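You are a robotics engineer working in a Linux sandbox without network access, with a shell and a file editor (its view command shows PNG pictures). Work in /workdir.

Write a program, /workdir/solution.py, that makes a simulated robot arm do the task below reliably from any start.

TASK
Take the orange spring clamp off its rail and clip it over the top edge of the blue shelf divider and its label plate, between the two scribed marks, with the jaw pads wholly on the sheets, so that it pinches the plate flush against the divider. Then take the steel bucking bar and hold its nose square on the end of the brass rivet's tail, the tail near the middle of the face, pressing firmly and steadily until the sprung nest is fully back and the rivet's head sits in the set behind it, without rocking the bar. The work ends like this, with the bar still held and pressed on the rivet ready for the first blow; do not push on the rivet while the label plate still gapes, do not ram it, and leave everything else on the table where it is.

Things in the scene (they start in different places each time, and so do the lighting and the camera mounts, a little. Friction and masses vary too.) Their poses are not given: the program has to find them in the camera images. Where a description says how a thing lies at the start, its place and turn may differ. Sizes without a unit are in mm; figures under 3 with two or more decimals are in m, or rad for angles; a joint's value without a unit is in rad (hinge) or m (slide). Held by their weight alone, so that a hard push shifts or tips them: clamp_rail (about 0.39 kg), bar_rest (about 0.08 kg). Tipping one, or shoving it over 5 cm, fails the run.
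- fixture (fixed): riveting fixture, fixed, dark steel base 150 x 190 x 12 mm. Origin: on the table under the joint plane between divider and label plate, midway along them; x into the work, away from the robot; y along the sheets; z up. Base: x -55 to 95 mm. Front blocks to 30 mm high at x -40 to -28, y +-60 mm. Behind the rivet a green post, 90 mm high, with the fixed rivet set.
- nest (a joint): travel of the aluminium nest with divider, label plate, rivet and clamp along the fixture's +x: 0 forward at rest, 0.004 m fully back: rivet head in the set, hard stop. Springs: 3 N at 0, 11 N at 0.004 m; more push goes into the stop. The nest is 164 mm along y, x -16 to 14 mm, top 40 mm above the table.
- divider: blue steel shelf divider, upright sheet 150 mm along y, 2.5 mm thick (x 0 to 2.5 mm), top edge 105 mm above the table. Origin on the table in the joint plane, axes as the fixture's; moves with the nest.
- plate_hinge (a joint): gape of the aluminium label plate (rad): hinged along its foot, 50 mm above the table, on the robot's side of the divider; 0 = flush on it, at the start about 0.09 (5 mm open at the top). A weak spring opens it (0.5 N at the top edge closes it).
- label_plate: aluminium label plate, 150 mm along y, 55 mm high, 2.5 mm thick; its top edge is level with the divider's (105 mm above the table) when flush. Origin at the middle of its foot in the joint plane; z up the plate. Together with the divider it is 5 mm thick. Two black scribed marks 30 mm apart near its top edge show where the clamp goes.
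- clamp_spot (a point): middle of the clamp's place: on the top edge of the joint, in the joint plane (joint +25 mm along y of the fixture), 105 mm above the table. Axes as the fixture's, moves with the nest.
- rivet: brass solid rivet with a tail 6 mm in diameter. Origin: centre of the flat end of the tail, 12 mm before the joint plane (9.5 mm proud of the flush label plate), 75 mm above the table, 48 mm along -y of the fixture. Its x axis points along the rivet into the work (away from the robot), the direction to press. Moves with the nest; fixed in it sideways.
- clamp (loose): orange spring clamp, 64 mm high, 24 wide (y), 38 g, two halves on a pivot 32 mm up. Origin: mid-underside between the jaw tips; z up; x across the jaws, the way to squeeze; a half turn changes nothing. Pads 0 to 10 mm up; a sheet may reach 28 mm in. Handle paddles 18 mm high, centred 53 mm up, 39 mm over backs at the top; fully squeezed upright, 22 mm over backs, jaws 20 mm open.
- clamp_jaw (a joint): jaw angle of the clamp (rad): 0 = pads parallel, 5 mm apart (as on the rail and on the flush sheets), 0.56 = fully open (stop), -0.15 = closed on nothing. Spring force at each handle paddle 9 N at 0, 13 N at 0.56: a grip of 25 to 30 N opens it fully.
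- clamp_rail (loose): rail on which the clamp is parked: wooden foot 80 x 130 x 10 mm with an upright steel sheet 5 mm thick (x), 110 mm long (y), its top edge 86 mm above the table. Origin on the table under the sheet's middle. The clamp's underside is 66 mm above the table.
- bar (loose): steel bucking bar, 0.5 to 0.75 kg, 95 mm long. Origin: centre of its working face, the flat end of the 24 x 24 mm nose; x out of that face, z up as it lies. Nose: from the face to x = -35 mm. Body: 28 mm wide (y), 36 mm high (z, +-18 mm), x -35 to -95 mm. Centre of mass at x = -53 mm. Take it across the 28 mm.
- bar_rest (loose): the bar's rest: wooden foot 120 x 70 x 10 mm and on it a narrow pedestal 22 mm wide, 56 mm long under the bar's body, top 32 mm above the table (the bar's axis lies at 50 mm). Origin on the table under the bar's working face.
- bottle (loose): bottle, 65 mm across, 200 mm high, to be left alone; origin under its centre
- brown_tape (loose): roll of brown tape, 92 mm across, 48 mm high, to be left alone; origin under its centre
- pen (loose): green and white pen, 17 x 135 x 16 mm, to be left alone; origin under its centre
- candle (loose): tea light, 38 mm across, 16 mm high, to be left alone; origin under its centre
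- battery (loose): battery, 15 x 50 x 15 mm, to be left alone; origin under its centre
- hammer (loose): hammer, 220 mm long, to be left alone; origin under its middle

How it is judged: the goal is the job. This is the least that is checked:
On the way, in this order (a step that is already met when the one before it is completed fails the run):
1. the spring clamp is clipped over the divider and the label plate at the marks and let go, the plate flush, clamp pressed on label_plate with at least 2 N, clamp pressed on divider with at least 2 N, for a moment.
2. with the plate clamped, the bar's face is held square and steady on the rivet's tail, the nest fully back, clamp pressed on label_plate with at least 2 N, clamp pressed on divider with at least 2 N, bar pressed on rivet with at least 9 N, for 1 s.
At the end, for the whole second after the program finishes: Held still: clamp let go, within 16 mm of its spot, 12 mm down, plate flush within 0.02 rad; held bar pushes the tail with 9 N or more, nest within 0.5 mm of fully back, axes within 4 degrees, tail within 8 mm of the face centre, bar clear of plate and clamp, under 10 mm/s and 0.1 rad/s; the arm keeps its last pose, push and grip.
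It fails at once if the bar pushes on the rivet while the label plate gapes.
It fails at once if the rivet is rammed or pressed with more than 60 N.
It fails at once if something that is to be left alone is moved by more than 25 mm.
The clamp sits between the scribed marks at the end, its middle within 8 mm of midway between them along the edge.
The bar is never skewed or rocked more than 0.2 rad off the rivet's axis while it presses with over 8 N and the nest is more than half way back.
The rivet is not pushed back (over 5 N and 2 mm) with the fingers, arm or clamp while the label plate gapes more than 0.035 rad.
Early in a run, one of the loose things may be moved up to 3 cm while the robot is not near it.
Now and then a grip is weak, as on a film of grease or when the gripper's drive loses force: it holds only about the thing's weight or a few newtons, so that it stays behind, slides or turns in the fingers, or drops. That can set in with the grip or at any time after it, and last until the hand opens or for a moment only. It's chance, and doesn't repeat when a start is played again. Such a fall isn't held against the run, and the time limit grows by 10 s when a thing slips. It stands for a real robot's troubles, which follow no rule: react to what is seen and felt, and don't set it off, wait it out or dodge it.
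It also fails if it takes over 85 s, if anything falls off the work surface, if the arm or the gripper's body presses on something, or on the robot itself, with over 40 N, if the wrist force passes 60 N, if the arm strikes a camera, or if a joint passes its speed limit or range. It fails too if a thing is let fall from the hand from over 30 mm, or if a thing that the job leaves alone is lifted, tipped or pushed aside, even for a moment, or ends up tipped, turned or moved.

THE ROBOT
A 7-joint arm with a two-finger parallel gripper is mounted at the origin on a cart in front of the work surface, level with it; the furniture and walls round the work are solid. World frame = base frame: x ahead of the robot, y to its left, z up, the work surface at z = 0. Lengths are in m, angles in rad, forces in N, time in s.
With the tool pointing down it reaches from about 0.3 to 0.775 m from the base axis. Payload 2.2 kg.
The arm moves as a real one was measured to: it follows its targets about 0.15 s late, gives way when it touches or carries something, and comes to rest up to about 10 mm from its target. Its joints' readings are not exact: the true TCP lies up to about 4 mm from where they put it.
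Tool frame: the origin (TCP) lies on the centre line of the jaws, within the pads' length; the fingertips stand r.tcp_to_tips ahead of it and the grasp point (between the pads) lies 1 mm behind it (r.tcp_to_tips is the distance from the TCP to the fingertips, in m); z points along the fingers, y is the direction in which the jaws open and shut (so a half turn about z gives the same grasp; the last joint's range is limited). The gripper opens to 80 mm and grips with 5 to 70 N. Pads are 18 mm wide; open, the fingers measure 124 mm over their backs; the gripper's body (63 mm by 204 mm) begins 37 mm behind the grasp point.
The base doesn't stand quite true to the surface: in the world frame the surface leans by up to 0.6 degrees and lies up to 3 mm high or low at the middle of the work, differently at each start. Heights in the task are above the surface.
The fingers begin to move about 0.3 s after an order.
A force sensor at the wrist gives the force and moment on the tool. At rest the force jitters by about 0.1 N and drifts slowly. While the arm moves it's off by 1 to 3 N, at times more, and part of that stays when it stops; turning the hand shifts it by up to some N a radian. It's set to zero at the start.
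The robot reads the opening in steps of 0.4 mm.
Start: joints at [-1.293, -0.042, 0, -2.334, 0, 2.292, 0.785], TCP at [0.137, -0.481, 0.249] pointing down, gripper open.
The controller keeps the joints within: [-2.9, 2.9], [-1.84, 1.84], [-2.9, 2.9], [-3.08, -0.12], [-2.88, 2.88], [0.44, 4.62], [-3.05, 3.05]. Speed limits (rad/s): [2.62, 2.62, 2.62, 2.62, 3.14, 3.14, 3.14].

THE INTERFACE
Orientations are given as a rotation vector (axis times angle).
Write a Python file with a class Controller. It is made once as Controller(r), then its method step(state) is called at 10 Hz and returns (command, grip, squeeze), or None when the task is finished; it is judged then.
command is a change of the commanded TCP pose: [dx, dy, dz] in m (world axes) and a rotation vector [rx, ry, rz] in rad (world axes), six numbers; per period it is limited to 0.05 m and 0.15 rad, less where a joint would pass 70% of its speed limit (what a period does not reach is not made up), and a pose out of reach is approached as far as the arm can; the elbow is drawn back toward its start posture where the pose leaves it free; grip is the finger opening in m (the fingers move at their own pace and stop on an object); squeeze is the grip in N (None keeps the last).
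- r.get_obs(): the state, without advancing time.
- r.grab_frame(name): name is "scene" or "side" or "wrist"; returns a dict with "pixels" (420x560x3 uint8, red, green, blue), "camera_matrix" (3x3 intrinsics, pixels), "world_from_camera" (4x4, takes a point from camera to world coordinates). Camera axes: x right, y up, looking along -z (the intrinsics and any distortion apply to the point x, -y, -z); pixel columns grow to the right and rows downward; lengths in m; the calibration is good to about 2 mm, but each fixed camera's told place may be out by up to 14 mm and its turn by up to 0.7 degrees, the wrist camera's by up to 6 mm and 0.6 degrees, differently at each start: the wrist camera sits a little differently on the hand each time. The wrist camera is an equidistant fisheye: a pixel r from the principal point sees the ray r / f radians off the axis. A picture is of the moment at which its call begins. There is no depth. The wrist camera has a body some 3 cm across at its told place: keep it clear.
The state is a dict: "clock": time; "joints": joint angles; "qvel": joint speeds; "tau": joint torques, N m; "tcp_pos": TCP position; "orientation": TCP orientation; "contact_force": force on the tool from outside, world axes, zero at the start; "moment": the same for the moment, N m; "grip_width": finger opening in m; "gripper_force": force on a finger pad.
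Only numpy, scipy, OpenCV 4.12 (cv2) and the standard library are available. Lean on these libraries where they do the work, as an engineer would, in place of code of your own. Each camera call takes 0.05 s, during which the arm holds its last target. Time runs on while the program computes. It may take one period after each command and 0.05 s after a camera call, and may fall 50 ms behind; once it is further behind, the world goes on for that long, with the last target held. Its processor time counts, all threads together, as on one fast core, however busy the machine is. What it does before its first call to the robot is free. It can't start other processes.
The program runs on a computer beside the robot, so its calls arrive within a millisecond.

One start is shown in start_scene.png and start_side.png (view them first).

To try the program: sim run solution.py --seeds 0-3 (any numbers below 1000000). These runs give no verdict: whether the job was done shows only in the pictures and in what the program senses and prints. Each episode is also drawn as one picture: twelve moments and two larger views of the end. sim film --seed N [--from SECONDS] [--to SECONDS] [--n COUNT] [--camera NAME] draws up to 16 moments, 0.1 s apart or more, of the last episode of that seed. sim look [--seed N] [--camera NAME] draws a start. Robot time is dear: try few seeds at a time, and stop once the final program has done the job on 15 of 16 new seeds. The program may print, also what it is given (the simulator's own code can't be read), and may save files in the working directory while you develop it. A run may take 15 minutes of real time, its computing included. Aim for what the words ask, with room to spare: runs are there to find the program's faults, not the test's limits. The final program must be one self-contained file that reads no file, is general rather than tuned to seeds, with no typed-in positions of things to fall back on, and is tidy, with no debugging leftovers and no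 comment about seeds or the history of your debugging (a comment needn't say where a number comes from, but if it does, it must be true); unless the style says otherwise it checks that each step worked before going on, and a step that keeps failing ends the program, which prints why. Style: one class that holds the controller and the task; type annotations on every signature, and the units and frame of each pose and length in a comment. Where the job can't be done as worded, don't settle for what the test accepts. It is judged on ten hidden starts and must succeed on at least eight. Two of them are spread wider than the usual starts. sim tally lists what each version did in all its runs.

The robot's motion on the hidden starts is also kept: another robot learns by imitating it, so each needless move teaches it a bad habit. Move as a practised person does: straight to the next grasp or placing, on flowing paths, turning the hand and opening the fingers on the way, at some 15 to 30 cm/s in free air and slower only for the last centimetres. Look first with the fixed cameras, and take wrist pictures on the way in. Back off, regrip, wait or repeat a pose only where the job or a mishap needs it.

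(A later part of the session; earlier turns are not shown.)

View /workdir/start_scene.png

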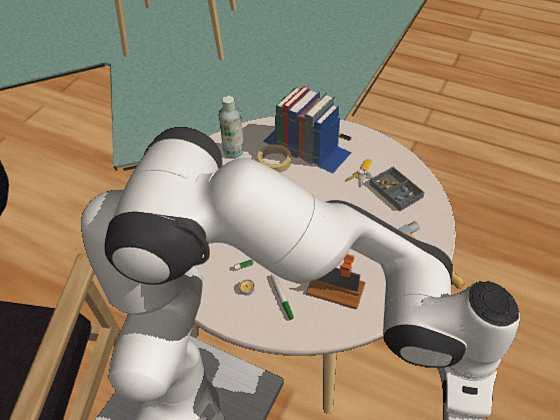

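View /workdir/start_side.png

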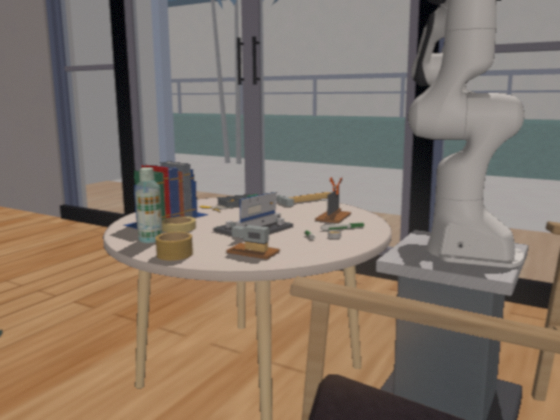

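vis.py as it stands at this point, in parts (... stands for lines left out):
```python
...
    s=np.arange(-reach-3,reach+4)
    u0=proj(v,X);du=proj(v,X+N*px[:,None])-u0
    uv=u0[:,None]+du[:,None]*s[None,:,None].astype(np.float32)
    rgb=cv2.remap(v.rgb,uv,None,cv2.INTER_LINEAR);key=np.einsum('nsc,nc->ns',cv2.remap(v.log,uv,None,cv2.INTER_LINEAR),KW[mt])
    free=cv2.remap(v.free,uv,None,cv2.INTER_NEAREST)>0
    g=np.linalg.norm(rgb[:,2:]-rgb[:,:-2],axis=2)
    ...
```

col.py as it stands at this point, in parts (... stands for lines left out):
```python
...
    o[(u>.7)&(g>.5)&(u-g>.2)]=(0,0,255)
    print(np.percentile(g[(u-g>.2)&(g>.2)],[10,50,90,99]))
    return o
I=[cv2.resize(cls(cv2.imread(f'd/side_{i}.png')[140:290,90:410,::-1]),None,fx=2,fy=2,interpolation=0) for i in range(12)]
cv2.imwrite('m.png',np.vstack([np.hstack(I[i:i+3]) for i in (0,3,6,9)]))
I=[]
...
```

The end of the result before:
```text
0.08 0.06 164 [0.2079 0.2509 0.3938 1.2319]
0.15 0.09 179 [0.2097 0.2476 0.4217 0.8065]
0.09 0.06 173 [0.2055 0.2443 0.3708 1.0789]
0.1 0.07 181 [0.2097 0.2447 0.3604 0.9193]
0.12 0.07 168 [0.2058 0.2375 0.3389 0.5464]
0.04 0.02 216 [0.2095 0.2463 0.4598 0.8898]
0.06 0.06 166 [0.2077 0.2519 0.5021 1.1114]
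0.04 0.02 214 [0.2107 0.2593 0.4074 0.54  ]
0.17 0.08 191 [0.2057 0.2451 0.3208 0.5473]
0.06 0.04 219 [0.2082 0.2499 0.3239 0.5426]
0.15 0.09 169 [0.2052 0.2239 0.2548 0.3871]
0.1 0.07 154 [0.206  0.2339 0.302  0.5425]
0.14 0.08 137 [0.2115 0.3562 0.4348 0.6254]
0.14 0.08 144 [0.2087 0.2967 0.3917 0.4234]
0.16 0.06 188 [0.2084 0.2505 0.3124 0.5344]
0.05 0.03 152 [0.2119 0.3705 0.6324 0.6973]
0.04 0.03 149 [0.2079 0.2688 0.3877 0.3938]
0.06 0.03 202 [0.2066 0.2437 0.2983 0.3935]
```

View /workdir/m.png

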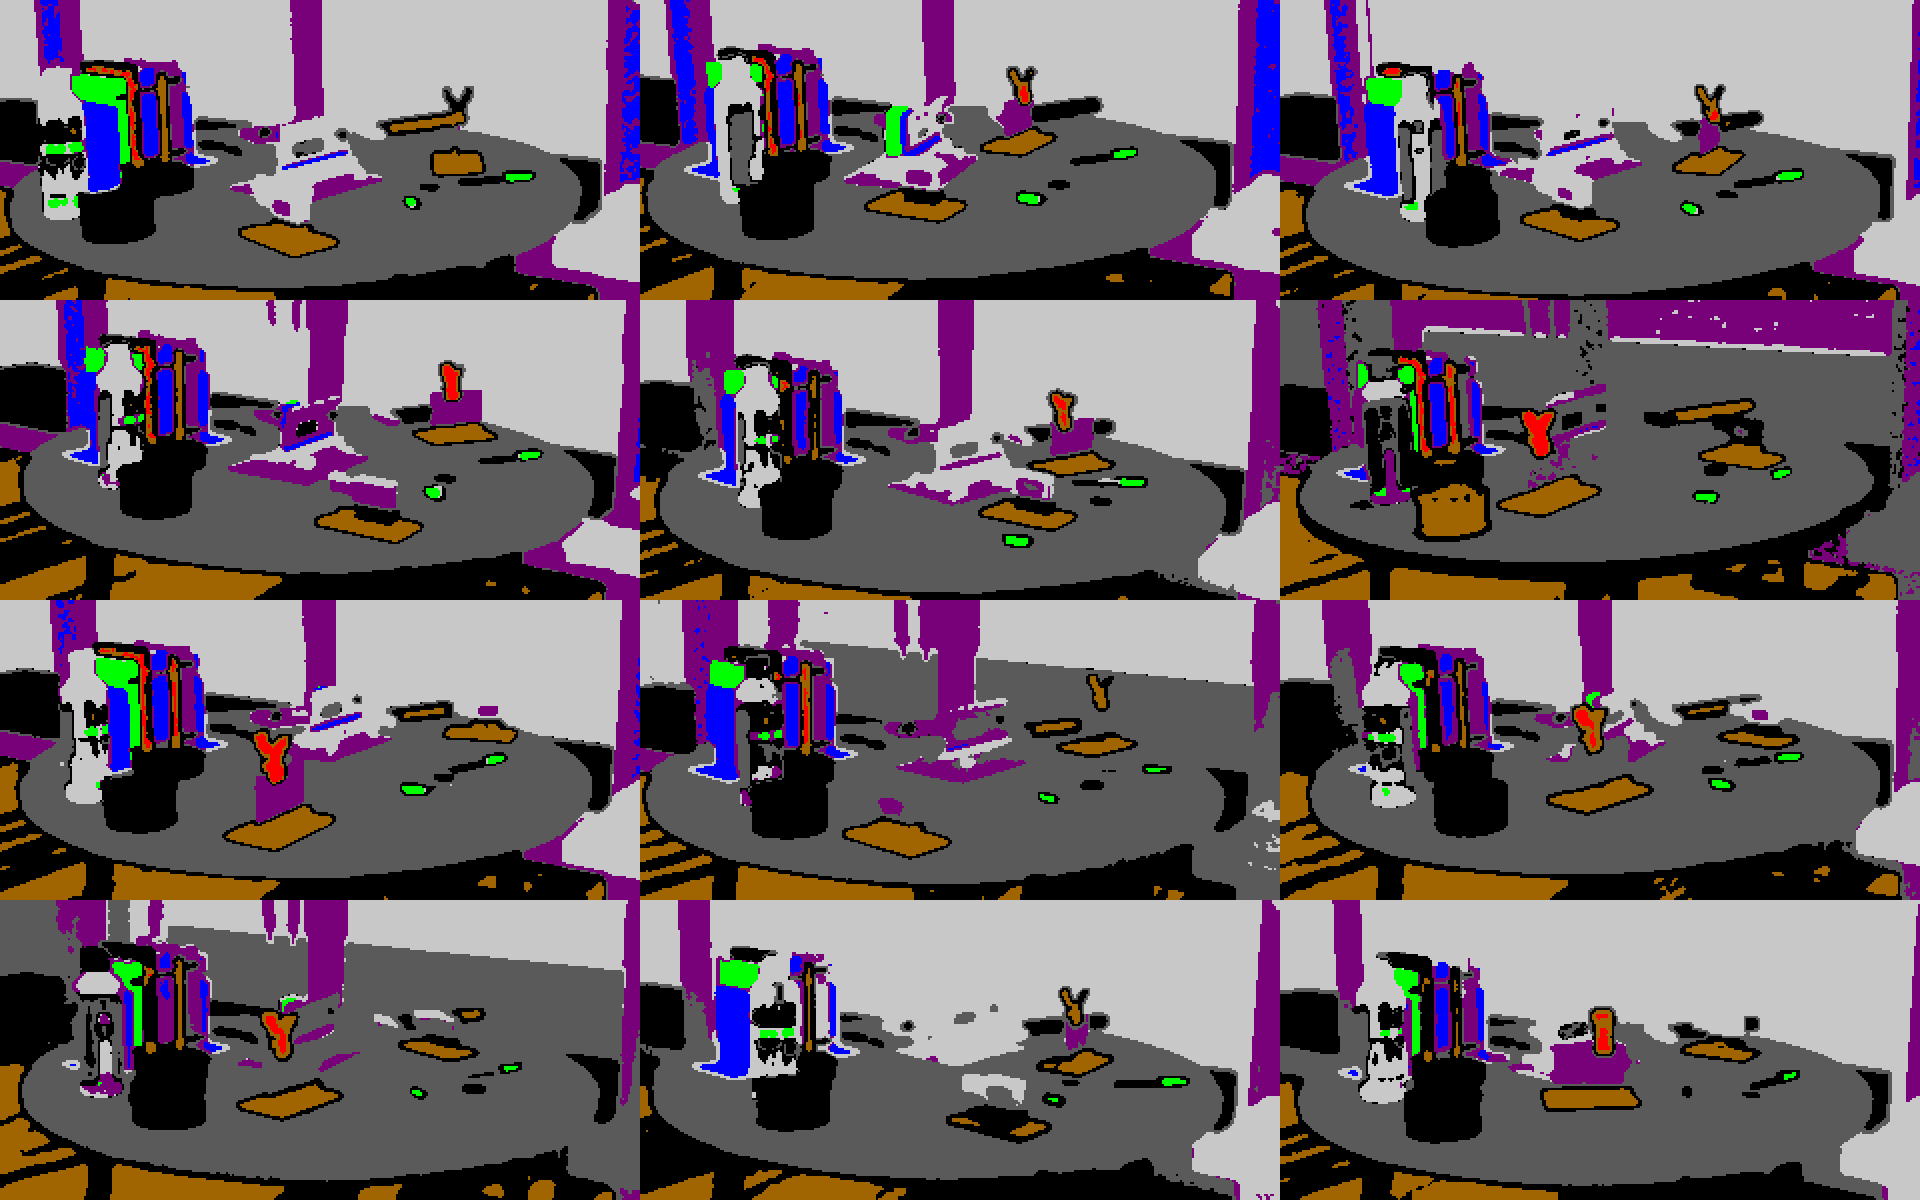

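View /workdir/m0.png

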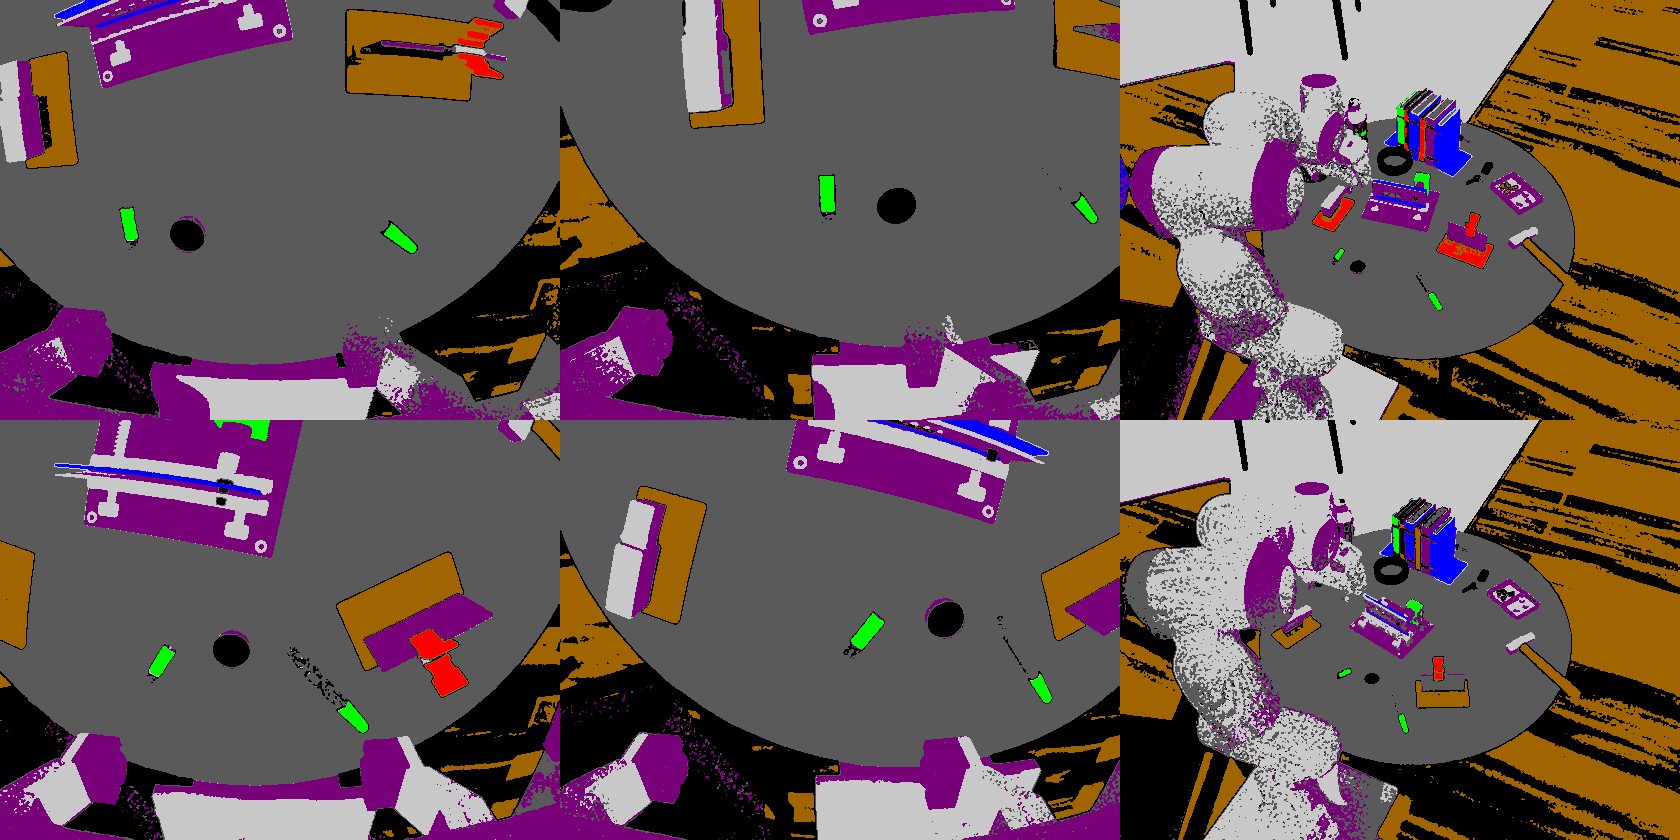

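```bash
cd /workdir; cat > solution.py <<'E'
"""Clip the spring clamp over divider and label plate, then hold the bucking bar on the rivet.

The fixed cameras give rough places. On the way to each thing the wrist camera finds it by its
colours and follows its outline; the camera's own place on the hand is measured on the finger pads.

Units are m, rad, N and s, except where a comment says mm or px. A "pose" is a 4x4 matrix. A
"station" is a TCP pose in the world as [x, y, z, yaw, pitch, roll], all angles zero when the tool
points down with its x axis along the world's.
"""
from __future__ import annotations

from itertools import product
from types import SimpleNamespace as Record
from typing import Any, Callable, Generator, Optional

import cv2
import numpy as np
from scipy.spatial.transform import Rotation

Array = np.ndarray
Command = tuple[Array, float, float]    # TCP change (m, rad; world), opening (m), squeeze (N)
Steps = Generator[Command, None, Any]
Box = tuple[str, tuple, tuple, float, float]    # material, centre, size, edge radius (mm), pitch

# Typical colour of each material (red, green, blue); only the contrasts between them are used.
COLOURS = {"table": (189, 183, 180), "wood": (150, 100, 58), "orange": (200, 96, 12),
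           "dark": (70, 74, 79), "steel": (144, 149, 156), "alu": (200, 202, 205),
           "blue": (30, 70, 130), "green": (44, 92, 70), "other": (100, 100, 100)}
MATERIALS = list(COLOURS)
WARM, GREY, BLUE, GREEN = range(4)      # colour classes of the coarse search
CLASS_OF = {"wood": WARM, "orange": WARM, "blue": BLUE, "green": GREEN}    # all others: GREY

# Shapes as rounded boxes, in mm in each thing's own frame. "other" boxes only hide what is behind.
FIXTURE = [("dark", (20, 0, 6), (150, 190, 12), 2.4, 0),
           ("alu", (-10, 0, 27), (12, 164, 26), 3.5, 0),
           ("alu", (8.5, 0, 27), (11, 164, 26), 3.5, 0),
           ("alu", (-34, 60, 21), (12, 20, 18), 3, 0),
           ("alu", (-34, -60, 21), (12, 20, 18), 3, 0),
           ("green", (62, -48, 51), (30, 40, 78), 3.8, 0),
           ("other", (28, -48, 75), (40, 24, 24), 5, 0),
           ("other", (24, 60, 21), (100, 16, 18), 2, 0),
           ("other", (24, -60, 21), (100, 16, 18), 2, 0),
           ("other", (-6, -48, 75), (12, 6, 6), 2, 0),
           ("blue", (1.25, 0, 70), (2.5, 150, 70), 1.2, 0)]
RAIL = [("wood", (0, 0, 5), (80, 130, 10), 2.3, 0),
        ("wood", (0, 0, 14.8), (16, 120, 9.6), 1, 0),
        ("dark", (0, 0, 52.8), (5, 110, 66.4), 1.2, 0)]
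REST = [("wood", (-55, 0, 5), (120, 70, 10), 2.3, 0),
        ("wood", (-65, 0, 21), (56, 22, 22), 1, 0)]
BAR = [("steel", (-17.5, 0, 0), (35, 24, 24), 2.1, 0),
       ("steel", (-65, 0, 0), (60, 28, 36), 3.3, 0)]
CLAMP_HALF = [("orange", (15.3, 0, 52.7), (3.8, 24, 18.6), 1.4, 0.28),
              ("orange", (8.7, 0, 40), (4, 17.6, 14), 1.4, 0.45),
              ("orange", (6.7, 0, 21.5), (4.2, 20.3, 33), 1.4, 0),
              ("other", (4.5, 0, 5), (4, 22, 10), 1, 0)]
# Straight edges of a finger pad: ends and outward direction, mm, tool frame, y from the pad's face.
PAD_EDGES = [((7.8, 1.3, 8), (7.8, 8.8, 8), (0, 0, 1)),
             ((7.8, 9.8, 7), (7.8, 9.46, -8), (0, 1, 0)),
             ((5.8, 7.75, -8.85), (-6.8, 7.75, -8.85), (0, 1, 0)),
             ((-7.8, 1.5, -8.85), (-7.8, 6.75, -8.85), (-1, 0, 0))]
# Outlines of a pad and its finger, mm, as (y from the pad's face, z) in the tool frame.
FINGER_OUTLINES = [[(-1, 10), (16, 10), (16, -11), (-1, -11)],
                   [(5, -9), (18, -9), (28, -30), (28, -45), (10, -45)]]
HAND_ROW = 392                          # px; below this the wrist picture shows the hand's body

GAPE = 0.09                             # label plate's angle before it is clamped
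CLAMP_SPOT = (0.0, 0.025, 0.105)        # fixture frame
RIVET_TAIL = (-0.012, -0.048, 0.075)    # fixture frame, nest forward
NEST_TRAVEL = 0.004
CLAMP_ON_RAIL = 0.066                   # clamp origin above the rail's
CLAMP_PIVOT = 0.032                     # above the clamp's origin
CLAMP_GRASP = 0.054                     # TCP above the clamp's origin
CLAMP_DEPTH = 0.0143                    # sheets' top edge above the clipped clamp's origin
CLAMP_SINK = 0.004                      # the clamp moves this far out of the hand as it is squeezed
JAW_OPEN = 0.56
BAR_ON_REST = 0.050                     # bar origin above the rest's
BAR_GRASP = (-0.054, 0.0, 0.0)          # TCP in the bar's frame
PRESS_FORCE = 20.0

PERIOD = 0.1
CAMERA_TIME = 0.05
ARM_LAG = 0.14
SPEED = 0.27                            # m/s in free air
ACCELERATION = 0.6                      # m/s^2
LEVER = 0.24                            # m of path that one rad of turning counts for
WRIST_LIMIT = 2.93                      # how far the last joint may be asked to turn
REACH = (0.28, 0.80)                    # things are sought this far from the base axis
DOWN = np.diag([1.0, -1.0, -1.0, 1.0])  # half turn about x


class Controller:
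    """Perception, motion and the job itself, run as one generator that yields a command a period."""

    def __init__(self, r: Any) -> None:
        cv2.setNumThreads(1)
        self.robot = r
        self.contrast = self._contrast_table()
        self.fixture = self._thing("fixture", self._fixture_boxes(GAPE))
        self.rail = self._thing("rail", RAIL)
        self.clamp = self._thing("clamp", self._clamp_boxes(0.0))
        self.rest = self._thing("rest", REST)
        self.bar = self._thing("bar", BAR)
        self.things = [self.fixture, self.rail, self.clamp, self.rest, self.bar]
        self.pads = Record(pose=None, cov=None)     # pose: the tool in the wrist camera's frame
        self.white: dict[str, Array] = {}           # per camera: log colour of the table
        self.state: dict[str, Any] = {}
        self.reference = np.zeros(6)                # station the hand should be at
        self.expected = np.zeros(6)                 # the same, delayed as the arm delays it
        self.commanded = np.zeros(6)                # station last sent to the arm
        self.trim = np.zeros(6)                     # integral correction for friction and load
        self.error = np.zeros(6)                    # expected minus measured station
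        self.speed = 0.0                            # m/s along the present path
        self.opening, self.squeeze = 0.08, 45.0
        self.job = self._job()

    def step(self, state: dict[str, Any]) -> Optional[Command]:
        self.state = state
        try:
            return next(self.job, None)
        except RuntimeError as reason:
            print(f"Stopped at {state['clock']:.1f} s: {reason}")
            return None

    # ------------------------------------------------------------------ the job

    def _job(self) -> Steps:
        self.reference = self._station(self._tool(), 0.0)
        self.expected, self.commanded = self.reference.copy(), self.reference.copy()
        self._survey()
        yield from self._take_clamp()
        yield from self._clip_clamp()
        yield from self._take_bar()
        yield from self._press_bar()
        self._say("done")

    def _say(self, text: str) -> None:
        print(f"{self.state['clock']:5.1f} s  {text}")

    def _survey(self) -> None:
        """Rough places from the side camera, bettered by the scene camera where it sees them."""
        for camera in ("side", "scene"):
            self._look_from(camera, [self.rail, self.rest, self.fixture])
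        if self.rail.pose is None:
            raise RuntimeError("the fixed cameras do not show the clamp's rail")

    def _take_clamp(self) -> Steps:
        grasp = self._pose([0, 0, CLAMP_GRASP], yaw=np.pi / 2) @ DOWN      # TCP, clamp frame
        start = self.reference.copy()
        yaw = [start[3]]

        def route() -> list[Array]:
            goal = self._either_way(self.clamp.pose @ grasp, yaw[0])
            yaw[0] = goal[3]
            above = self._raised(goal, 0.11)
            middle = (start + above) / 2
            middle[:2] *= max(1.0, 0.45 / np.linalg.norm(middle[:2]))
            return [middle, above, goal]

        self.opening = 0.058
        yield from self._follow(route, [0.3, 0.07], [self.rail, self.clamp, self.fixture, self.rest],
                                needs=self.clamp)
        self.opening, self.squeeze = 0.0, 45.0
        self._look_from("scene", [self.fixture, self.rest])
        yield from self._await_fingers()
        self._attach(self.clamp, self._pose([0, 0, -CLAMP_SINK]))
        self.clamp.shape = self._shape(self._clamp_boxes(JAW_OPEN))

    def _clip_clamp(self) -> Steps:
        seat = self._pose(np.add(CLAMP_SPOT, [-0.0008, 0, -CLAMP_DEPTH - CLAMP_SINK]))   # fixture frame
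        start = self.reference.copy()
        yaw = [start[3]]

        def route() -> list[Array]:
            goal = self._either_way(self.fixture.pose @ seat, yaw[0], np.linalg.inv(self.clamp.pose))
            yaw[0] = goal[3]
            above = self._raised(goal, 0.055)
            return [self._raised(start, above[2] - start[2]), above, goal]

        yield from self._follow(route, [0.04, 0.03], [self.clamp, self.fixture, self.rest],
                                needs=self.fixture)
        self.opening = 0.055
        self._look_from("scene", [self.rest])
        yield from self._await_fingers()
        self._detach(self.clamp, self._pose([0, 0, CLAMP_SINK]))
        self.clamp.shape = self._shape(self._clamp_boxes(0.0))
        self.fixture.shape = self._shape(self._fixture_boxes(0.0))

    def _take_bar(self) -> Steps:
        grasp = self._pose(BAR_GRASP) @ DOWN        # TCP, bar frame
        start = self.reference.copy()

        def route() -> list[Array]:
            goal = self._station(self.bar.pose @ grasp, 0.0)
            return [self._raised(start, 0.05), self._raised(goal, 0.13), goal]

        yield from self._follow(route, [0.025, 0.08], [self.fixture, self.clamp, self.rest, self.bar],
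                                needs=self.bar)
        self.opening, self.squeeze = 0.0, 70.0
        yield from self._await_fingers()
        self._attach(self.bar, np.eye(4))

    def _press_bar(self) -> Steps:
        start = self.reference.copy()

        def station(gap: float, rise: float = 0.0) -> Array:
            face = self._pose(np.add(RIVET_TAIL, [-gap, 0, rise]))          # fixture frame
            return self._station(self.fixture.pose @ face @ np.linalg.inv(self.bar.pose), 0.0)

        def route() -> list[Array]:
            return [self._raised(start, 0.06), station(0.055, 0.02), station(0.028), station(0.004)]

        yield from self._follow(route, [0.04, 0.04, 0.012], [self.bar, self.fixture], needs=self.fixture)
        axis = self.fixture.pose[:3, 0]
        bias = np.array(self.state["contact_force"])
        steady = 0
        for _ in range(80):
            force = float((bias - self.state["contact_force"]) @ axis)
            self.reference[:3] += axis * np.clip((PRESS_FORCE - force) * 0.00015, -0.0015, 0.0015)
            steady = steady + 1 if abs(force - PRESS_FORCE) < 3 else 0
            if steady > 14:
                return
            if _ % 4 == 3:
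                self._look([self.bar])
            yield self._servo(free=axis)

    # ------------------------------------------------------------------ motion

    def _servo(self, free: Optional[Array] = None) -> Command:
        """The command that brings the hand to the reference; along `free` (world) it may give way."""
        measured = self._station(self._tool(), self.expected[3])
        self.error = self.expected - measured
        if free is not None:
            self.error[:3] -= free * (self.error[:3] @ free)
        gain = 0.3 / (1 + (self.speed / 0.15) ** 2)
        limit = np.repeat([0.03, 0.12], 3)
        self.trim = np.clip(self.trim + gain * self.error, -limit, limit)
        change = self.reference + self.trim + 2 * gain * self.error - self.commanded
        change /= max(1.0, np.linalg.norm(change[:3]) / 0.045, np.linalg.norm(change[3:]) / 0.14)
        before, after = self._station_pose(self.commanded), self._station_pose(self.commanded + change)
        self.commanded = self.commanded + change
        turn = Rotation.from_matrix(after[:3, :3] @ before[:3, :3].T).as_rotvec()
        self._advance_expected()
        return np.r_[change[:3], turn], self.opening, self.squeeze

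    def _advance_expected(self) -> None:
        self.expected = self.expected + (self.reference - self.expected) * 0.42

    def _follow(self, route: Callable[[], list[Array]], rounding: list[float], watch: list[Record],
                needs: Optional[Record] = None) -> Steps:
        """Move through the route's stations, corners rounded, while the wrist camera corrects them.

        The last corner is not passed before the wrist camera has a firm fix on `needs`.
        """
        corners = np.array([self.reference, *route()])
        place, waited, tick = 0.0, 0, 0
        while True:
            tick += 1
            duration = PERIOD
            if watch and tick % 2 == 0:
                self._look(watch)
                duration += CAMERA_TIME
            shift = np.array(route()) - corners[1:]
            size = np.abs(shift * self._metric()).max()
            corners[1:] += shift * min(1.0 if size < 0.002 else 0.6, 0.015 / max(size, 1e-9))
            path, gate = self._rounded(corners, rounding)
            stretch = np.diff(path, axis=0) * self._metric()
            lengths = np.linalg.norm(stretch, axis=1) + 1e-9
            arc = np.r_[0, np.cumsum(lengths)]
            index = np.arange(len(arc))
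            done = np.interp(place, index, arc)
            ready = needs is None or (needs.fixed and size < 0.01)
            end = arc[-1] if ready or done > arc[gate] + 0.001 else arc[gate]
            bend = np.linalg.norm(np.diff(stretch / lengths[:, None], axis=0), axis=1)
            bend /= (lengths[1:] + lengths[:-1]) / 2
            ahead = arc[1:-1] - done
            bend_speed = np.sqrt(ACCELERATION / (bend + 1e-6) + 2 * ACCELERATION * np.abs(ahead))
            left = end - done
            self.speed = min(SPEED, self.speed + ACCELERATION * duration, 0.018 + 2.3 * max(left, 0),
                             bend_speed[ahead > 0].min(initial=SPEED))
            done = min(end, done + self.speed * duration)
            place = np.interp(done, arc, index)
            self.reference = np.array([np.interp(done, arc, column) for column in path.T])
            yield self._servo()
            if done >= arc[-1]:
                break
            waited += done >= end
            if waited > 25:
                raise RuntimeError(f"the wrist camera does not find the {needs.name}")
        self.speed = 0.0
        for _ in range(8):
            measured = self._station(self._tool(), self.reference[3])
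            if np.linalg.norm((self.reference - measured) * self._metric(0.06)) < 0.0012:
                break
            yield self._servo()

    @staticmethod
    def _metric(lever: float = LEVER) -> Array:
        """Weights that turn a difference of stations into m."""
        return np.repeat([1.0, lever], 3)

    def _rounded(self, corners: Array, rounding: list[float]) -> tuple[Array, int]:
        """Stations along a polyline with Bezier corners, and the index of the last corner's middle."""
        lengths = np.linalg.norm(np.diff(corners, axis=0) * self._metric(), axis=1) + 1e-9
        claims = np.r_[0, rounding, 0]
        share = np.minimum(1.0, 0.98 * lengths / (claims[:-1] + claims[1:] + 1e-9))
        t = np.linspace(0, 1, 11)[:, None]
        path = [corners[:1]]
        for i, radius in enumerate(rounding, 1):
            enter = corners[i] + (corners[i - 1] - corners[i]) * radius * share[i - 1] / lengths[i - 1]
            leave = corners[i] + (corners[i + 1] - corners[i]) * radius * share[i] / lengths[i]
            path.append((1 - t) ** 2 * enter + 2 * t * (1 - t) * corners[i] + t ** 2 * leave)
        stations = np.vstack(path + [corners[-1:]])
        return stations, max(0, len(stations) - 7)

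    def _await_fingers(self) -> Steps:
        """Hold still until the fingers have moved and stopped."""
        first = last = self.state["grip_width"]
        for tick in range(25):
            yield self._servo()
            width = self.state["grip_width"]
            if abs(width - last) < 0.0005 and (abs(width - first) > 0.002 or tick > 7):
                return
            last = width

    def _either_way(self, pose: Array, yaw: float, then: Array = np.eye(4)) -> Array:
        """Station for `pose` @ `then` (world) or for `pose` half turned: the nearer the wrist allows."""
        options = []
        for turn in (0.0, np.pi):
            tool = pose @ self._pose(yaw=turn) @ then
            wrist_zero = np.arctan2(tool[1, 3], tool[0, 3]) + np.pi / 4    # yaw at last joint = 0
            station = self._station(tool, wrist_zero)
            options.append((abs(station[3] - wrist_zero) > WRIST_LIMIT, abs(station[3] - yaw), station))
        return min(options, key=lambda option: option[:2])[2]

    # ------------------------------------------------------------------ poses

    @staticmethod
    def _pose(position: Any = (0, 0, 0), yaw: float = 0.0, pitch: float = 0.0, roll: float = 0.0) -> Array:
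        pose = np.eye(4)
        pose[:3, :3] = Rotation.from_euler("ZYX", [yaw, pitch, roll]).as_matrix()
        pose[:3, 3] = position
        return pose

    def _station_pose(self, station: Array) -> Array:
        return self._pose(station[:3], *station[3:]) @ DOWN

    @staticmethod
    def _station(pose: Array, near_yaw: float) -> Array:
        yaw, pitch, roll = Rotation.from_matrix((pose @ DOWN)[:3, :3]).as_euler("ZYX")
        return np.r_[pose[:3, 3], near_yaw + (yaw - near_yaw + np.pi) % (2 * np.pi) - np.pi, pitch, roll]

    @staticmethod
    def _raised(station: Array, height: float) -> Array:
        return station + np.array([0, 0, height, 0, 0, 0])

    @staticmethod
    def _twist(change: Array) -> Array:
        """Pose for a shift and a rotation vector."""
        pose = np.eye(4)
        pose[:3, :3] = Rotation.from_rotvec(change[3:]).as_matrix()
        pose[:3, 3] = change[:3]
        return pose

    @staticmethod
    def _apply(pose: Array, points: Array) -> Array:
        return points @ pose[:3, :3].T + pose[:3, 3]

    def _tool(self, state: Optional[dict[str, Any]] = None) -> Array:
        """Measured TCP pose in the world."""
        state = state or self.state
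        return self._twist(np.r_[state["tcp_pos"], state["orientation"]])

    # ------------------------------------------------------------------ things

    def _thing(self, name: str, boxes: list[Box]) -> Record:
        """pose: in the world, or in the tool frame while held. cov: of a twist in its own frame.

        fixed: the wrist camera has measured it. rough: 0 unseen, 1 side, 2 scene camera.
        """
        return Record(name=name, boxes=boxes, shape=self._shape(boxes), pose=None, cov=None,
                      held=False, fixed=False, rough=0, seen_from=None, misses=0)

    def _world(self, thing: Record, tool: Array) -> Array:
        return tool @ thing.pose if thing.held else thing.pose

    def _attach(self, thing: Record, shift: Array) -> None:
        thing.pose = np.linalg.inv(self._tool()) @ thing.pose @ shift
        thing.cov = np.diag(np.square([0.0015] * 3 + [0.02] * 3))
        thing.held = True

    def _detach(self, thing: Record, shift: Array) -> None:
        thing.pose = self._tool() @ thing.pose @ shift
        thing.cov = np.diag(np.square([0.002] * 3 + [0.03] * 3))
        thing.held = False

    @staticmethod
    def _fixture_boxes(gape: float) -> list[Box]:
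        centre = (-1.25 - 27.5 * np.sin(gape), 0, 50 + 27.5 * np.cos(gape))
        return FIXTURE + [("other", centre, (2.5, 150, 55), 1, -gape)]

    @staticmethod
    def _clamp_boxes(jaw: float) -> list[Box]:
        boxes = [("other", (0, 0, 32), (7, 26, 7), 2, 0)]
        cos, sin = np.cos(jaw / 2), np.sin(jaw / 2)
        for (material, (x, _, z), size, radius, pitch), side in product(CLAMP_HALF, (-1, 1)):
            centre = (side * (x * cos - (z - 32) * sin), 0, 32 + x * sin + (z - 32) * cos)
            boxes.append((material, centre, size, radius, side * (pitch - jaw / 2)))
        return boxes

    @staticmethod
    def _shape(boxes: list[Box]) -> Record:
        """Boxes as arrays (m, own frame), with points along the edges of their unrounded cores."""
        material = np.array([MATERIALS.index(box[0]) for box in boxes])
        centre, size, radius = (np.array([box[k] for box in boxes], float) / 1000 for k in (1, 2, 3))
        axes = Rotation.from_rotvec([(0, box[4], 0) for box in boxes]).as_matrix()
        core = size / 2 - radius[:, None]
        rows = []
        for i, k, s, t in product(range(len(boxes)), range(3), (-1, 1), (-1, 1)):
            count = min(round(2 * core[i, k] / 0.003), 24) if boxes[i][0] != "other" else 0
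            along, a, b = axes[i][:, k], s * axes[i][:, k - 1], t * axes[i][:, k - 2]
            middle = centre[i] + a * core[i, k - 1] + b * core[i, k - 2]
            rows += [np.r_[i, middle + along * core[i, k] * ((2 * j + 1) / count - 1), along, a, b]
                     for j in range(count)]
        edges = np.array(rows)
        signs = np.array(list(product((-0.5, 0.5), repeat=3)))
        corners = centre[:, None] + np.einsum("bij,bkj->bki", axes, signs * size[:, None])
        return Record(material=material, centre=centre, half=size / 2, radius=radius, axes=axes,
                      corners=corners, box=edges[:, 0].astype(int), point=edges[:, 1:4],
                      along=edges[:, 4:7], face_a=edges[:, 7:10], face_b=edges[:, 10:13])

    # ------------------------------------------------------------------ pictures

    def _view(self, camera: str) -> Record:
        """A picture. pose: the camera in the world, x right, y down, z ahead."""
        state = self.robot.get_obs()
        frame = self.robot.grab_frame(camera)
        rgb = frame["pixels"].astype(np.float32)
        matrix = np.array(frame["camera_matrix"])
        view = Record(camera=camera, rgb=rgb, log=cv2.log(cv2.GaussianBlur(rgb, (3, 3), 0) + 4),
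                      focal=matrix[0, 0], centre=matrix[:2, 2], tool=self._tool(state),
                      pose=np.array(frame["world_from_camera"]) @ DOWN, classes=None,
                      clear=np.ones(rgb.shape[:2], np.uint8))
        if camera == "wrist":
            self._measure_mount(view, state["grip_width"])
            view.pose = view.tool @ np.linalg.inv(self.pads.pose)
            view.clear[HAND_ROW:] = 0
            for outline, side in product(FINGER_OUTLINES, (-1, 1)):
                points = np.array([(x, side * (y + 500 * state["grip_width"]), z)
                                   for (y, z), x in product(outline, (-11, 11))]) / 1000
                pixels = self._project(view, self._apply(self.pads.pose, points))
                cv2.fillConvexPoly(view.clear, cv2.convexHull(pixels.astype(np.int32)), 0)
        return view

    @staticmethod
    def _project(view: Record, points: Array) -> Array:
        """Pixels of points given in the camera's frame."""
        if view.camera == "wrist":
            off_axis = np.hypot(points[..., 0], points[..., 1]) + 1e-9
            scale = np.arctan2(off_axis, points[..., 2]) / off_axis
        else:
            scale = 1 / np.maximum(points[..., 2], 1e-3)
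        return (points[..., :2] * (view.focal * scale)[..., None] + view.centre).astype(np.float32)

    @staticmethod
    def _on_plane(view: Record, pixel: Array, height: float) -> Array:
        """World point at `height` that is seen at a pixel."""
        offset = (pixel - view.centre) / view.focal
        angle = np.linalg.norm(offset) + 1e-9
        ray = view.pose[:3, :3] @ np.r_[offset, angle / np.tan(angle) if view.camera == "wrist" else 1]
        return view.pose[:3, 3] + ray * (height - view.pose[2, 3]) / ray[2]

    def _look_from(self, camera: str, things: list[Record]) -> None:
        """Give rough places from a fixed camera to those things that have no better one."""
        rank = 1 if camera == "side" else 2
        things = [thing for thing in things if not thing.fixed and thing.rough < rank]
        if not things:
            return
        view = self._view(camera)
        found = [(score, pose, thing) for thing in things
                 for score, pose in self._search(view, thing, 0.2 if thing.rough else np.inf)]
        taken: list[Array] = []
        for score, pose, thing in sorted(found, key=lambda find: -find[0]):
            middle = self._apply(pose, thing.shape.centre[0])
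            if (score > (0.25 if camera == "side" else 0.55) and thing.rough < rank
                    and all(np.linalg.norm(middle - other) > 0.08 for other in taken)):
                taken.append(middle)
                thing.rough = rank
                self._place(thing, pose)

    def _place(self, thing: Record, pose: Array) -> None:
        """Take a new place (world) for a thing and for what it carries."""
        thing.pose = pose
        if thing is self.rail and not self.clamp.fixed:
            self.clamp.pose = pose @ self._pose([0, 0, CLAMP_ON_RAIL])
        if thing is self.rest and not self.bar.fixed:
            self.bar.pose = pose @ self._pose([0, 0, BAR_ON_REST])

    def _look(self, things: list[Record]) -> None:
        """Take a wrist picture and follow the things in it; seek at most one that is not yet fixed."""
        view = self._view("wrist")
        may_search = True
        for thing in things:
            if thing.fixed:
                self._track(view, thing)
            if thing.fixed:
                continue
            if thing is self.clamp and self.rail.fixed:
                self._acquire(view, thing, [self.rail.pose @ self._pose([0, y, CLAMP_ON_RAIL])
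                                            for y in np.arange(-0.042, 0.043, 0.007)], 0.004, 0.03)
            elif thing is self.bar and self.rest.fixed:
                self._acquire(view, thing, [self.rest.pose @ self._pose([0, 0, BAR_ON_REST])], 0.004, 0.05)
            elif thing not in (self.clamp, self.bar) and may_search and self._in_sight(view, thing):
                may_search = False
                finds = self._search(view, thing, 0.2 if thing.pose is not None else np.inf)
                if finds and finds[0][0] > 0.4:
                    self._acquire(view, thing, [finds[0][1]], 0.01, 0.015)

    def _in_sight(self, view: Record, thing: Record) -> bool:
        if thing.pose is None:
            return True
        u, v = self._project(view, self._apply(np.linalg.inv(view.pose) @ thing.pose, thing.shape.centre[0]))
        return -40 < u < 600 and -40 < v < HAND_ROW + 20

    # ------------------------------------------------------------------ coarse search by colour

    def _ground(self, view: Record, height: float) -> tuple[Array, Array, Array]:
        """A 1 cm grid at `height` over what the arm can reach: world points, pixels, in-reach mask."""
        x, y = np.meshgrid(np.arange(0.2, 0.86, 0.01), np.arange(-0.5, 0.51, 0.01))
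        points = np.dstack([x, y, np.full_like(x, height)])
        pixels = self._project(view, self._apply(np.linalg.inv(view.pose), points))
        return points, pixels, (np.hypot(x, y) > REACH[0]) & (np.hypot(x, y) < REACH[1])

    def _classes(self, view: Record) -> Array:
        """Per pixel, membership of the four colour classes, judged against the table's colour."""
        if view.classes is None:
            _, pixels, reachable = self._ground(view, 0.0)
            seen = cv2.remap(view.clear, pixels, None, cv2.INTER_NEAREST) > 0
            samples = cv2.remap(view.log, pixels, None, cv2.INTER_NEAREST)[seen & reachable]
            warmth = samples[:, 0] - samples[:, 2]
            samples = samples[(warmth > -0.01) & (warmth < 0.28)]
            if len(samples) > 150:
                self.white[view.camera] = np.median(samples[samples[:, 1] >= np.median(samples[:, 1])], axis=0)
            white = self.white.get(view.camera, np.log(COLOURS["table"])).astype(np.float32)
            red, green, blue = cv2.split(view.log - white)
            warmth, redness = red - blue, red - green
            view.classes = cv2.merge([(mask & (view.clear > 0)).astype(np.float32) for mask in (
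                (redness > 0.14) & (redness > 0.36 * warmth) & (warmth > 1.25 * redness),
                (warmth > -0.4) & (np.abs(redness) < 0.2) & ((warmth < -0.06) | (green < -1.3)),
                (warmth < -0.4) & (blue > green + 0.1),
                (redness < -0.22) & (green > blue + 0.05))])
        return view.classes

    def _search(self, view: Record, thing: Record, radius: float) -> list[tuple[float, Array]]:
        """Places (score up to 1, world pose) where the colours match the thing, best first."""
        shape, base = self._search_shape(thing), np.eye(4)
        classes = self._classes(view)
        points, pixels, allowed = self._ground(view, 0.01)
        main = CLASS_OF.get(MATERIALS[shape.material[0]], GREY)
        plan = cv2.remap(classes, pixels, None, cv2.INTER_LINEAR)[..., main]
        width = 2 * round(100 * shape.half[0, :2].mean()) + 1
        blobs = cv2.GaussianBlur(plan, (0, 0), width / 3) - cv2.GaussianBlur(plan, (0, 0), width)
        if thing.pose is not None:
            allowed &= np.linalg.norm(points - self._apply(thing.pose, shape.centre[0]), axis=2) < radius
        peaks = allowed & (blobs > 0.06) & (blobs == cv2.dilate(blobs, np.ones((7, 7))))
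        finds = []
        for point in points[peaks][np.argsort(-blobs[peaks])[:2 if view.camera == "wrist" else 4]]:
            span = np.pi if thing is self.rail else 2 * np.pi
            yaws = np.arange(-span / 2, span / 2, np.pi / 10)
            for fine in (False, True):
                score, point, yaw = self._match(view, shape, base, point, yaws, 0.02 if fine else 0.05)
                yaws = yaw + np.linspace(-0.2, 0.2, 7)
            finds.append((score, self._lying(shape, base, point, yaw)))
        return sorted(finds, key=lambda find: -find[0])

    def _search_shape(self, thing: Record) -> Record:
        """The thing together with what it carries at the start."""
        if not hasattr(thing, "laden"):
            load, height = {"rail": (self.clamp.boxes, CLAMP_ON_RAIL),
                            "rest": (BAR, BAR_ON_REST)}.get(thing.name, ([], 0.0))
            thing.laden = self._shape(thing.boxes + [(material, np.add(centre, [0, 0, 1000 * height]), *others)
                                                     for material, centre, *others in load])
        return thing.laden

    def _lying(self, shape: Record, base: Array, point: Array, yaw: float) -> Array:
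        """World pose that puts the shape's first box over `point`, turned by `yaw` from `base`."""
        pose = self._pose(yaw=yaw) @ base
        pose[:2, 3] += point[:2] - self._apply(pose, shape.centre[0])[:2]
        return pose

    def _match(self, view: Record, shape: Record, base: Array, point: Array, yaws: Array,
               slack: float) -> tuple[float, Array, float]:
        """Best score, world point and yaw of the shape's drawn colours, slid up to `slack` about."""
        camera = np.linalg.inv(view.pose)
        middle = self._apply(camera, point)
        anchor = self._project(view, middle)
        per_metre = view.focal / np.linalg.norm(middle)
        shrink = max(1.0, per_metre * 0.004)
        poses = [camera @ self._lying(shape, base, point, yaw) for yaw in yaws]
        corners = np.array([self._apply(pose, shape.corners) for pose in poses])
        outlines = (self._project(view, corners) - anchor) / shrink
        low = np.floor(outlines.min((0, 1, 2))) - 3
        size = (np.ceil(outlines.max((0, 1, 2))) + 3 - low).astype(int)
        margin = int(slack * per_metre / shrink) + 1
        origin = anchor + (low - margin) * shrink
        window = cv2.warpAffine(self._classes(view), np.c_[np.eye(2) * shrink, origin],
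                                tuple(size + 2 * margin), flags=cv2.INTER_LINEAR | cv2.WARP_INVERSE_MAP)
        labels = [CLASS_OF.get(MATERIALS[material], GREY) for material in shape.material]
        used = sorted(set(labels))
        window = np.ascontiguousarray(window[..., used])
        weights = np.where(np.equal(used, labels[0]), 3.0, 1.0)
        order = np.argsort(self._apply(base, shape.centre)[:, 2])
        best = (-1.0, point, 0.0)
        for yaw, outline in zip(yaws, ((outlines - low) * 16).astype(np.int32)):
            drawn = np.zeros(size[::-1], np.uint8)
            for i in order:
                cv2.fillConvexPoly(drawn, cv2.convexHull(outline[i]), labels[i] + 1, shift=4)
            inside = drawn[..., None] == np.add(used, 1)
            near = cv2.dilate(drawn, np.ones((7, 7))) > 0
            areas = np.maximum(inside.sum((0, 1)), 0.03 * near.sum())
            template = (1.7 * inside - 0.7 * near[..., None]) * (weights / weights.sum() / areas)
            _, score, _, at = cv2.minMaxLoc(cv2.matchTemplate(window, template.astype(np.float32), cv2.TM_CCORR))
            score += 0.02 * np.cos(yaw)         # of two likely ways round, the one facing away
            if score > best[0]:
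                best = (score, self._on_plane(view, anchor + (np.array(at) - margin) * shrink, point[2]), yaw)
        return best

    # ------------------------------------------------------------------ fine fit to edges

    @staticmethod
    def _contrast_table() -> Array:
        """For a material before another: weights on log colour that give 1 across a clear edge.

        Hue is used where it differs, since shadows leave it alone; otherwise brightness.
        """
        logs = np.log([COLOURS[material] for material in MATERIALS])
        table = np.zeros((len(logs), len(logs), 3), np.float32)
        for i, j in product(range(len(logs)), repeat=2):
            difference = logs[i] - logs[j]
            hue = difference - difference.mean()
            strength = np.linalg.norm(hue)
            if MATERIALS[j] == "other" and MATERIALS[i] not in CLASS_OF:
                continue
            if strength > 0.08:
                table[i, j] = hue / strength / min(0.75 * strength, 0.3)
            elif abs(difference.mean()) > 0.5:
                table[i, j] = np.sign(difference.mean()) / 1.2
        return table

    def _outline(self, view: Record, thing: Record, pose: Array) -> tuple[Array, Array, Array]:
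        """Visible outline of a thing at a world pose: points, outward normals (own frame), contrasts."""
        shape = thing.shape
        own = np.linalg.inv(pose)
        eye = self._apply(own, view.pose[:3, 3])
        rays = shape.point - eye
        normals = np.cross(shape.along, rays)
        sines = np.linalg.norm(normals, axis=1)
        keep = ((np.sum(rays * shape.face_a, 1) * np.sum(rays * shape.face_b, 1) < 0)
                & (sines > 0.25 * np.linalg.norm(rays, axis=1)))
        box, normals = shape.box[keep], normals[keep] / sines[keep, None]
        normals *= np.sign(np.sum(normals * (shape.face_a + shape.face_b)[keep], 1))[:, None]
        points = shape.point[keep] + normals * shape.radius[box, None]

        scene = [(shape, np.eye(4))]
        for other in self.things:
            if other is not thing and other.pose is not None and (other.fixed or other is self.bar):
                relative = own @ self._world(other, view.tool)
                if np.linalg.norm(relative[:3, 3]) < 0.2:
                    scene.append((other.shape, relative))
        axes = np.concatenate([at[:3, :3] @ part.axes for part, at in scene])
        centre = np.concatenate([self._apply(at, part.centre) for part, at in scene])
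        half = np.concatenate([part.half for part, _ in scene])
        material = np.concatenate([part.material for part, _ in scene])
        start = np.einsum("bji,bj->ib", axes, eye - centre)[:, None]
        aside = normals * np.linalg.norm(points - eye, axis=1)[:, None] * 0.006
        slopes = np.vstack([points + aside, points - aside]) - eye
        slopes = slopes @ axes.transpose(2, 1, 0) + 1e-12
        middle, extent = -start / slopes, half.T[:, None] / np.abs(slopes)
        enter, leave = (middle - extent).max(0), (middle + extent).min(0)
        hits = np.where((enter < leave) & (enter > 0), enter, np.inf).reshape(2, len(points), len(half))
        hits[:, np.arange(len(points)), box] = np.inf
        behind = np.where(np.isfinite(hits[0].min(1)), material[hits[0].argmin(1)], 0)
        contrast = self.contrast[material[box], behind]
        keep = (hits.min((0, 2)) > 0.99) & contrast.any(1)
        return points[keep], normals[keep], contrast[keep]

    def _edges(self, view: Record, pose: Array, points: Array, normals: Array, contrast: Array,
               reach: int) -> Record:
        """Seek each outline point's edge up to `reach` px along its normal; `pose`: in the camera."""
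        seen = self._apply(pose, points)
        pixel_size = np.linalg.norm(seen, axis=1) / view.focal
        pixels = self._project(view, seen)
        outward = self._project(view, seen + normals @ pose[:3, :3].T * pixel_size[:, None]) - pixels
        steps = np.arange(-reach - 3, reach + 4, dtype=np.float32)
        lines = pixels[:, None] + outward[:, None] * steps[:, None]
        rgb, log = (cv2.remap(image, lines, None, cv2.INTER_LINEAR) for image in (view.rgb, view.log))
        clear = cv2.remap(view.clear, lines, None, cv2.INTER_NEAREST) > 0
        key = np.einsum("nsc,nc->ns", log, contrast)
        slope = np.linalg.norm(rgb[:, 2:] - rgb[:, :-2], axis=2)
        before, here, after = slope[:, 1:-3], slope[:, 2:-2], slope[:, 3:-1]
        peak = (here >= before) & (here > after) & clear[:, 1:-5] & clear[:, 5:-1]
        strength = (peak * here / (here + 15) * np.clip(key[:, 1:-5] - key[:, 5:-1], 0, 1)
                    * np.clip(1.5 * (key[:, 2:-4] - key[:, 4:-2]), 0, 1))
        offsets = steps[3:-3] + peak * 0.5 * (before - after) / np.minimum(before - 2 * here + after, -1e-6)
        best = np.arange(len(points)), (strength * np.exp(-0.5 * (offsets / reach) ** 2)).argmax(1)
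        visible = clear[:, reach + 1:reach + 6].all(1)
        return Record(offset=offsets[best], found=visible & (strength[best] > 0.12), visible=visible,
                      pixel_size=pixel_size, pixels=pixels, outward=outward)

    def _fit(self, view: Record, outline: Callable[[Array], tuple[Array, Array, Array]], pose: Array,
             cov: Array, reaches: tuple[int, ...]) -> Record:
        """Robust fit of a pose (camera frame) to the picture's edges, with `pose`, `cov` as prior."""
        prior, total = np.linalg.inv(cov), np.zeros(6)
        fit = Record(pose=pose, cov=cov, count=0, visible=0, share=0.0, total=0, change=total)
        for reach in reaches:
            points, normals, contrast = outline(fit.pose)
            if len(points) < 12:
                return fit
            edges = self._edges(view, fit.pose, points, normals, contrast, reach)
            jacobian = np.c_[normals, np.cross(points, normals)] / edges.pixel_size[:, None]
            change = np.zeros(6)
            for scale in (reach / 2, reach / 3, reach / 5, reach / 5):
                residual = edges.offset - jacobian @ change
                weighted = jacobian.T * (edges.found / (1 + (residual / scale) ** 2) ** 2)
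                information = weighted @ jacobian + prior
                change = np.linalg.solve(information, weighted @ edges.offset - prior @ total)
            total = total + change
            count = int(np.sum(edges.found & (np.abs(edges.offset - jacobian @ change) < 1.2)))
            fit = Record(pose=fit.pose @ self._twist(change), cov=np.linalg.inv(information), count=count,
                         visible=int(edges.visible.sum()), share=count / max(1, edges.visible.sum()),
                         total=len(points), change=total, edges=edges)
        return fit

    def _fit_thing(self, view: Record, thing: Record, pose: Array, cov: Array,
                   reaches: tuple[int, ...]) -> Record:
        """As _fit, with poses in the world."""
        fit = self._fit(view, lambda seen: self._outline(view, thing, view.pose @ seen),
                        np.linalg.inv(view.pose) @ pose, cov, reaches)
        fit.pose = view.pose @ fit.pose
        return fit

    def _accept(self, view: Record, thing: Record, fit: Record) -> None:
        self._place(thing, np.linalg.inv(view.tool) @ fit.pose if thing.held else fit.pose)
        thing.cov, thing.seen_from, thing.fixed, thing.misses = fit.cov, view.tool, True, 0

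    def _acquire(self, view: Record, thing: Record, guesses: list[Array], spread: float, lean: float) -> bool:
        """Get a first fix from world poses good to about `spread` m and `lean` rad from level."""
        cov = np.diag(np.square([spread, spread, 0.004, lean, lean, 0.08]))
        if len(guesses) > 1:
            guesses = [max(guesses, key=lambda pose: self._fit_thing(view, thing, pose, cov, (6,)).count)]
        fit = self._fit_thing(view, thing, guesses[0], cov, (12, 8, 5, 3))
        good = fit.share > 0.62 and fit.count > 30 and fit.visible > 0.7 * fit.total
        if good:
            self._accept(view, thing, fit)
        return good

    def _track(self, view: Record, thing: Record) -> None:
        """Update a fixed thing. Its doubt grows as the arm moves, for the joints' readings are inexact."""
        moved = np.linalg.inv(thing.seen_from) @ view.tool
        travel = np.linalg.norm(moved[:3, 3]) + 0.3 * Rotation.from_matrix(moved[:3, :3]).magnitude()
        travel = 0.0 if thing.held else min(travel, 0.4)
        cov = thing.cov + np.diag(np.square([0.0002 + 0.008 * travel] * 3 + [0.001 + 0.015 * travel] * 3))
        fit = self._fit_thing(view, thing, self._world(thing, view.tool), cov, (7, 3))
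        if fit.share > 0.55 and fit.count > 20:
            self._accept(view, thing, fit)
        elif fit.visible > 0.7 * fit.total and fit.visible > 20:
            thing.misses += 1
            if thing.misses > 1 and not thing.held and thing is not self.fixture:
                thing.fixed = False

    def _measure_mount(self, view: Record, width: float) -> None:
        """Update the tool's pose in the wrist camera's frame from the edges of the finger pads."""
        if any(thing.held for thing in self.things):
            return
        points, along, outward = (np.array([
            np.multiply(value, [1, side, 1]) for (a, b, out), side in product(PAD_EDGES, (-1, 1))
            for value in {0: np.linspace(a, b, 8) / 1000 + [0, width / 2, 0], 1: [np.subtract(b, a)] * 8,
                          2: [out] * 8}[k]]) for k in range(3))
        darker = np.full(points.shape, -1 / 1.2, np.float32)

        def outline(pose: Array) -> tuple[Array, Array, Array]:
            normals = np.cross(along, points - np.linalg.inv(pose)[:3, 3])
            normals *= (np.sign(np.sum(normals * outward, 1)) / np.linalg.norm(normals, axis=1))[:, None]
            return points, normals, darker

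        if self.pads.cov is None:
            told = np.linalg.inv(view.pose) @ view.tool
            cov = np.diag(np.square([0.003] * 3 + [0.005] * 3))
            fits = [self._fit(view, outline, self._pose([x, y, 0]) @ told, cov, (8, 5, 3))
                    for x, y in product((-0.004, 0, 0.004), repeat=2)]
            self.pads.pose, self.pads.cov = max(fits, key=lambda fit: fit.count).pose, cov
        fit = self._fit(view, outline, self.pads.pose, self.pads.cov, (3,))
        if fit.share > 0.6:
            self.pads.pose, self.pads.cov = fit.pose, fit.cov
E
cat > tail.py <<'E'


import pickle as _pk, time as _tm, os as _os
_Base = Controller
class _Rec:
    def __init__(s, r): s.r = r; s.fr = []; s.tcp_to_tips = r.tcp_to_tips
    def get_obs(s): s.o = s.r.get_obs(); return s.o
    def grab_frame(s, n):
        f = s.r.grab_frame(n); s.fr.append((n, s.o, f)); return f
class Controller(_Base):
    def __init__(s, r):
        s.rec = _Rec(r); s.log = []; s.fits = []; s.said = []; super().__init__(s.rec)
    def _fit_thing(s, view, thing, pose, cov, reaches):
        f = super()._fit_thing(view, thing, pose, cov, reaches)
        if len(reaches) > 1: s.fits.append((len(s.rec.fr) - 1, thing.name, f, view.tool, thing.held))
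        return f
    def step(s, st):
        t = _tm.process_time()
        try: o = super().step(st)
        except Exception:
            import traceback; print(traceback.format_exc()); o = None
        s.log.append(dict(st=st, ref=s.reference.copy(), exp=s.expected.copy(), cmd=s.commanded.copy(), err=s.error.copy(), trim=s.trim.copy(), o=o, cpu=_tm.process_time() - t, nf=len(s.rec.fr), pads=s.pads.pose,
                          th={x.name: (x.pose, x.fixed, x.held) for x in s.things}))
        if o is None or st['clock'] > 83:
            n = f'd/r{int(_tm.time()) % 100000}_{_os.getpid()}.pkl'; print('log', n)
            _pk.dump((s.log, s.rec.fr, s.fits), open(n, 'wb')); return None
        return o
E
cat > off.py <<'E'
from lib import *
import solution as S,time,sys
class R:
    def get_obs(s): return s.o
    def grab_frame(s,n): return s.f
def desc(p): return 'None' if p is None else str(np.r_[p[:3,3]*1e3,Ro.from_matrix(p[:3,:3]).as_euler('ZYX')].round(3))
if __name__=='__main__':
  r=R();c=S.Controller(r)
  fr=pickle.load(open('d/ex2.pkl','rb'))[1]
  def srch(n,o,f):
    r.o,r.f=o,f;v=c._view(n)
    for t in(c.rail,c.rest,c.fixture):
        t0=time.time();x=c._search(v,t,9);print('  ',t.name,round(time.time()-t0,3),[(round(a,2),(b[:2,3]*1e3).round().tolist(),round(float(np.arctan2(b[1,0],b[0,0])),2)) for a,b in x])
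  for i in range(12):
    print('side',i);srch('side',fr[1][1],dict(fr[1][2],pixels=cv2.imread(f'd/side_{i}.png')[...,::-1].copy()))
  for f in sorted(glob.glob('d/ex1*')):
    for x in pickle.load(open(f,'rb'))[1]:
      if x[0]=='scene': print('scene');srch(*x)
  for i in(5,6,7,16,18,27,29): print('wrist',i);srch(*fr[i])
E
export OMP_NUM_THREADS=1; python3 off.py
```

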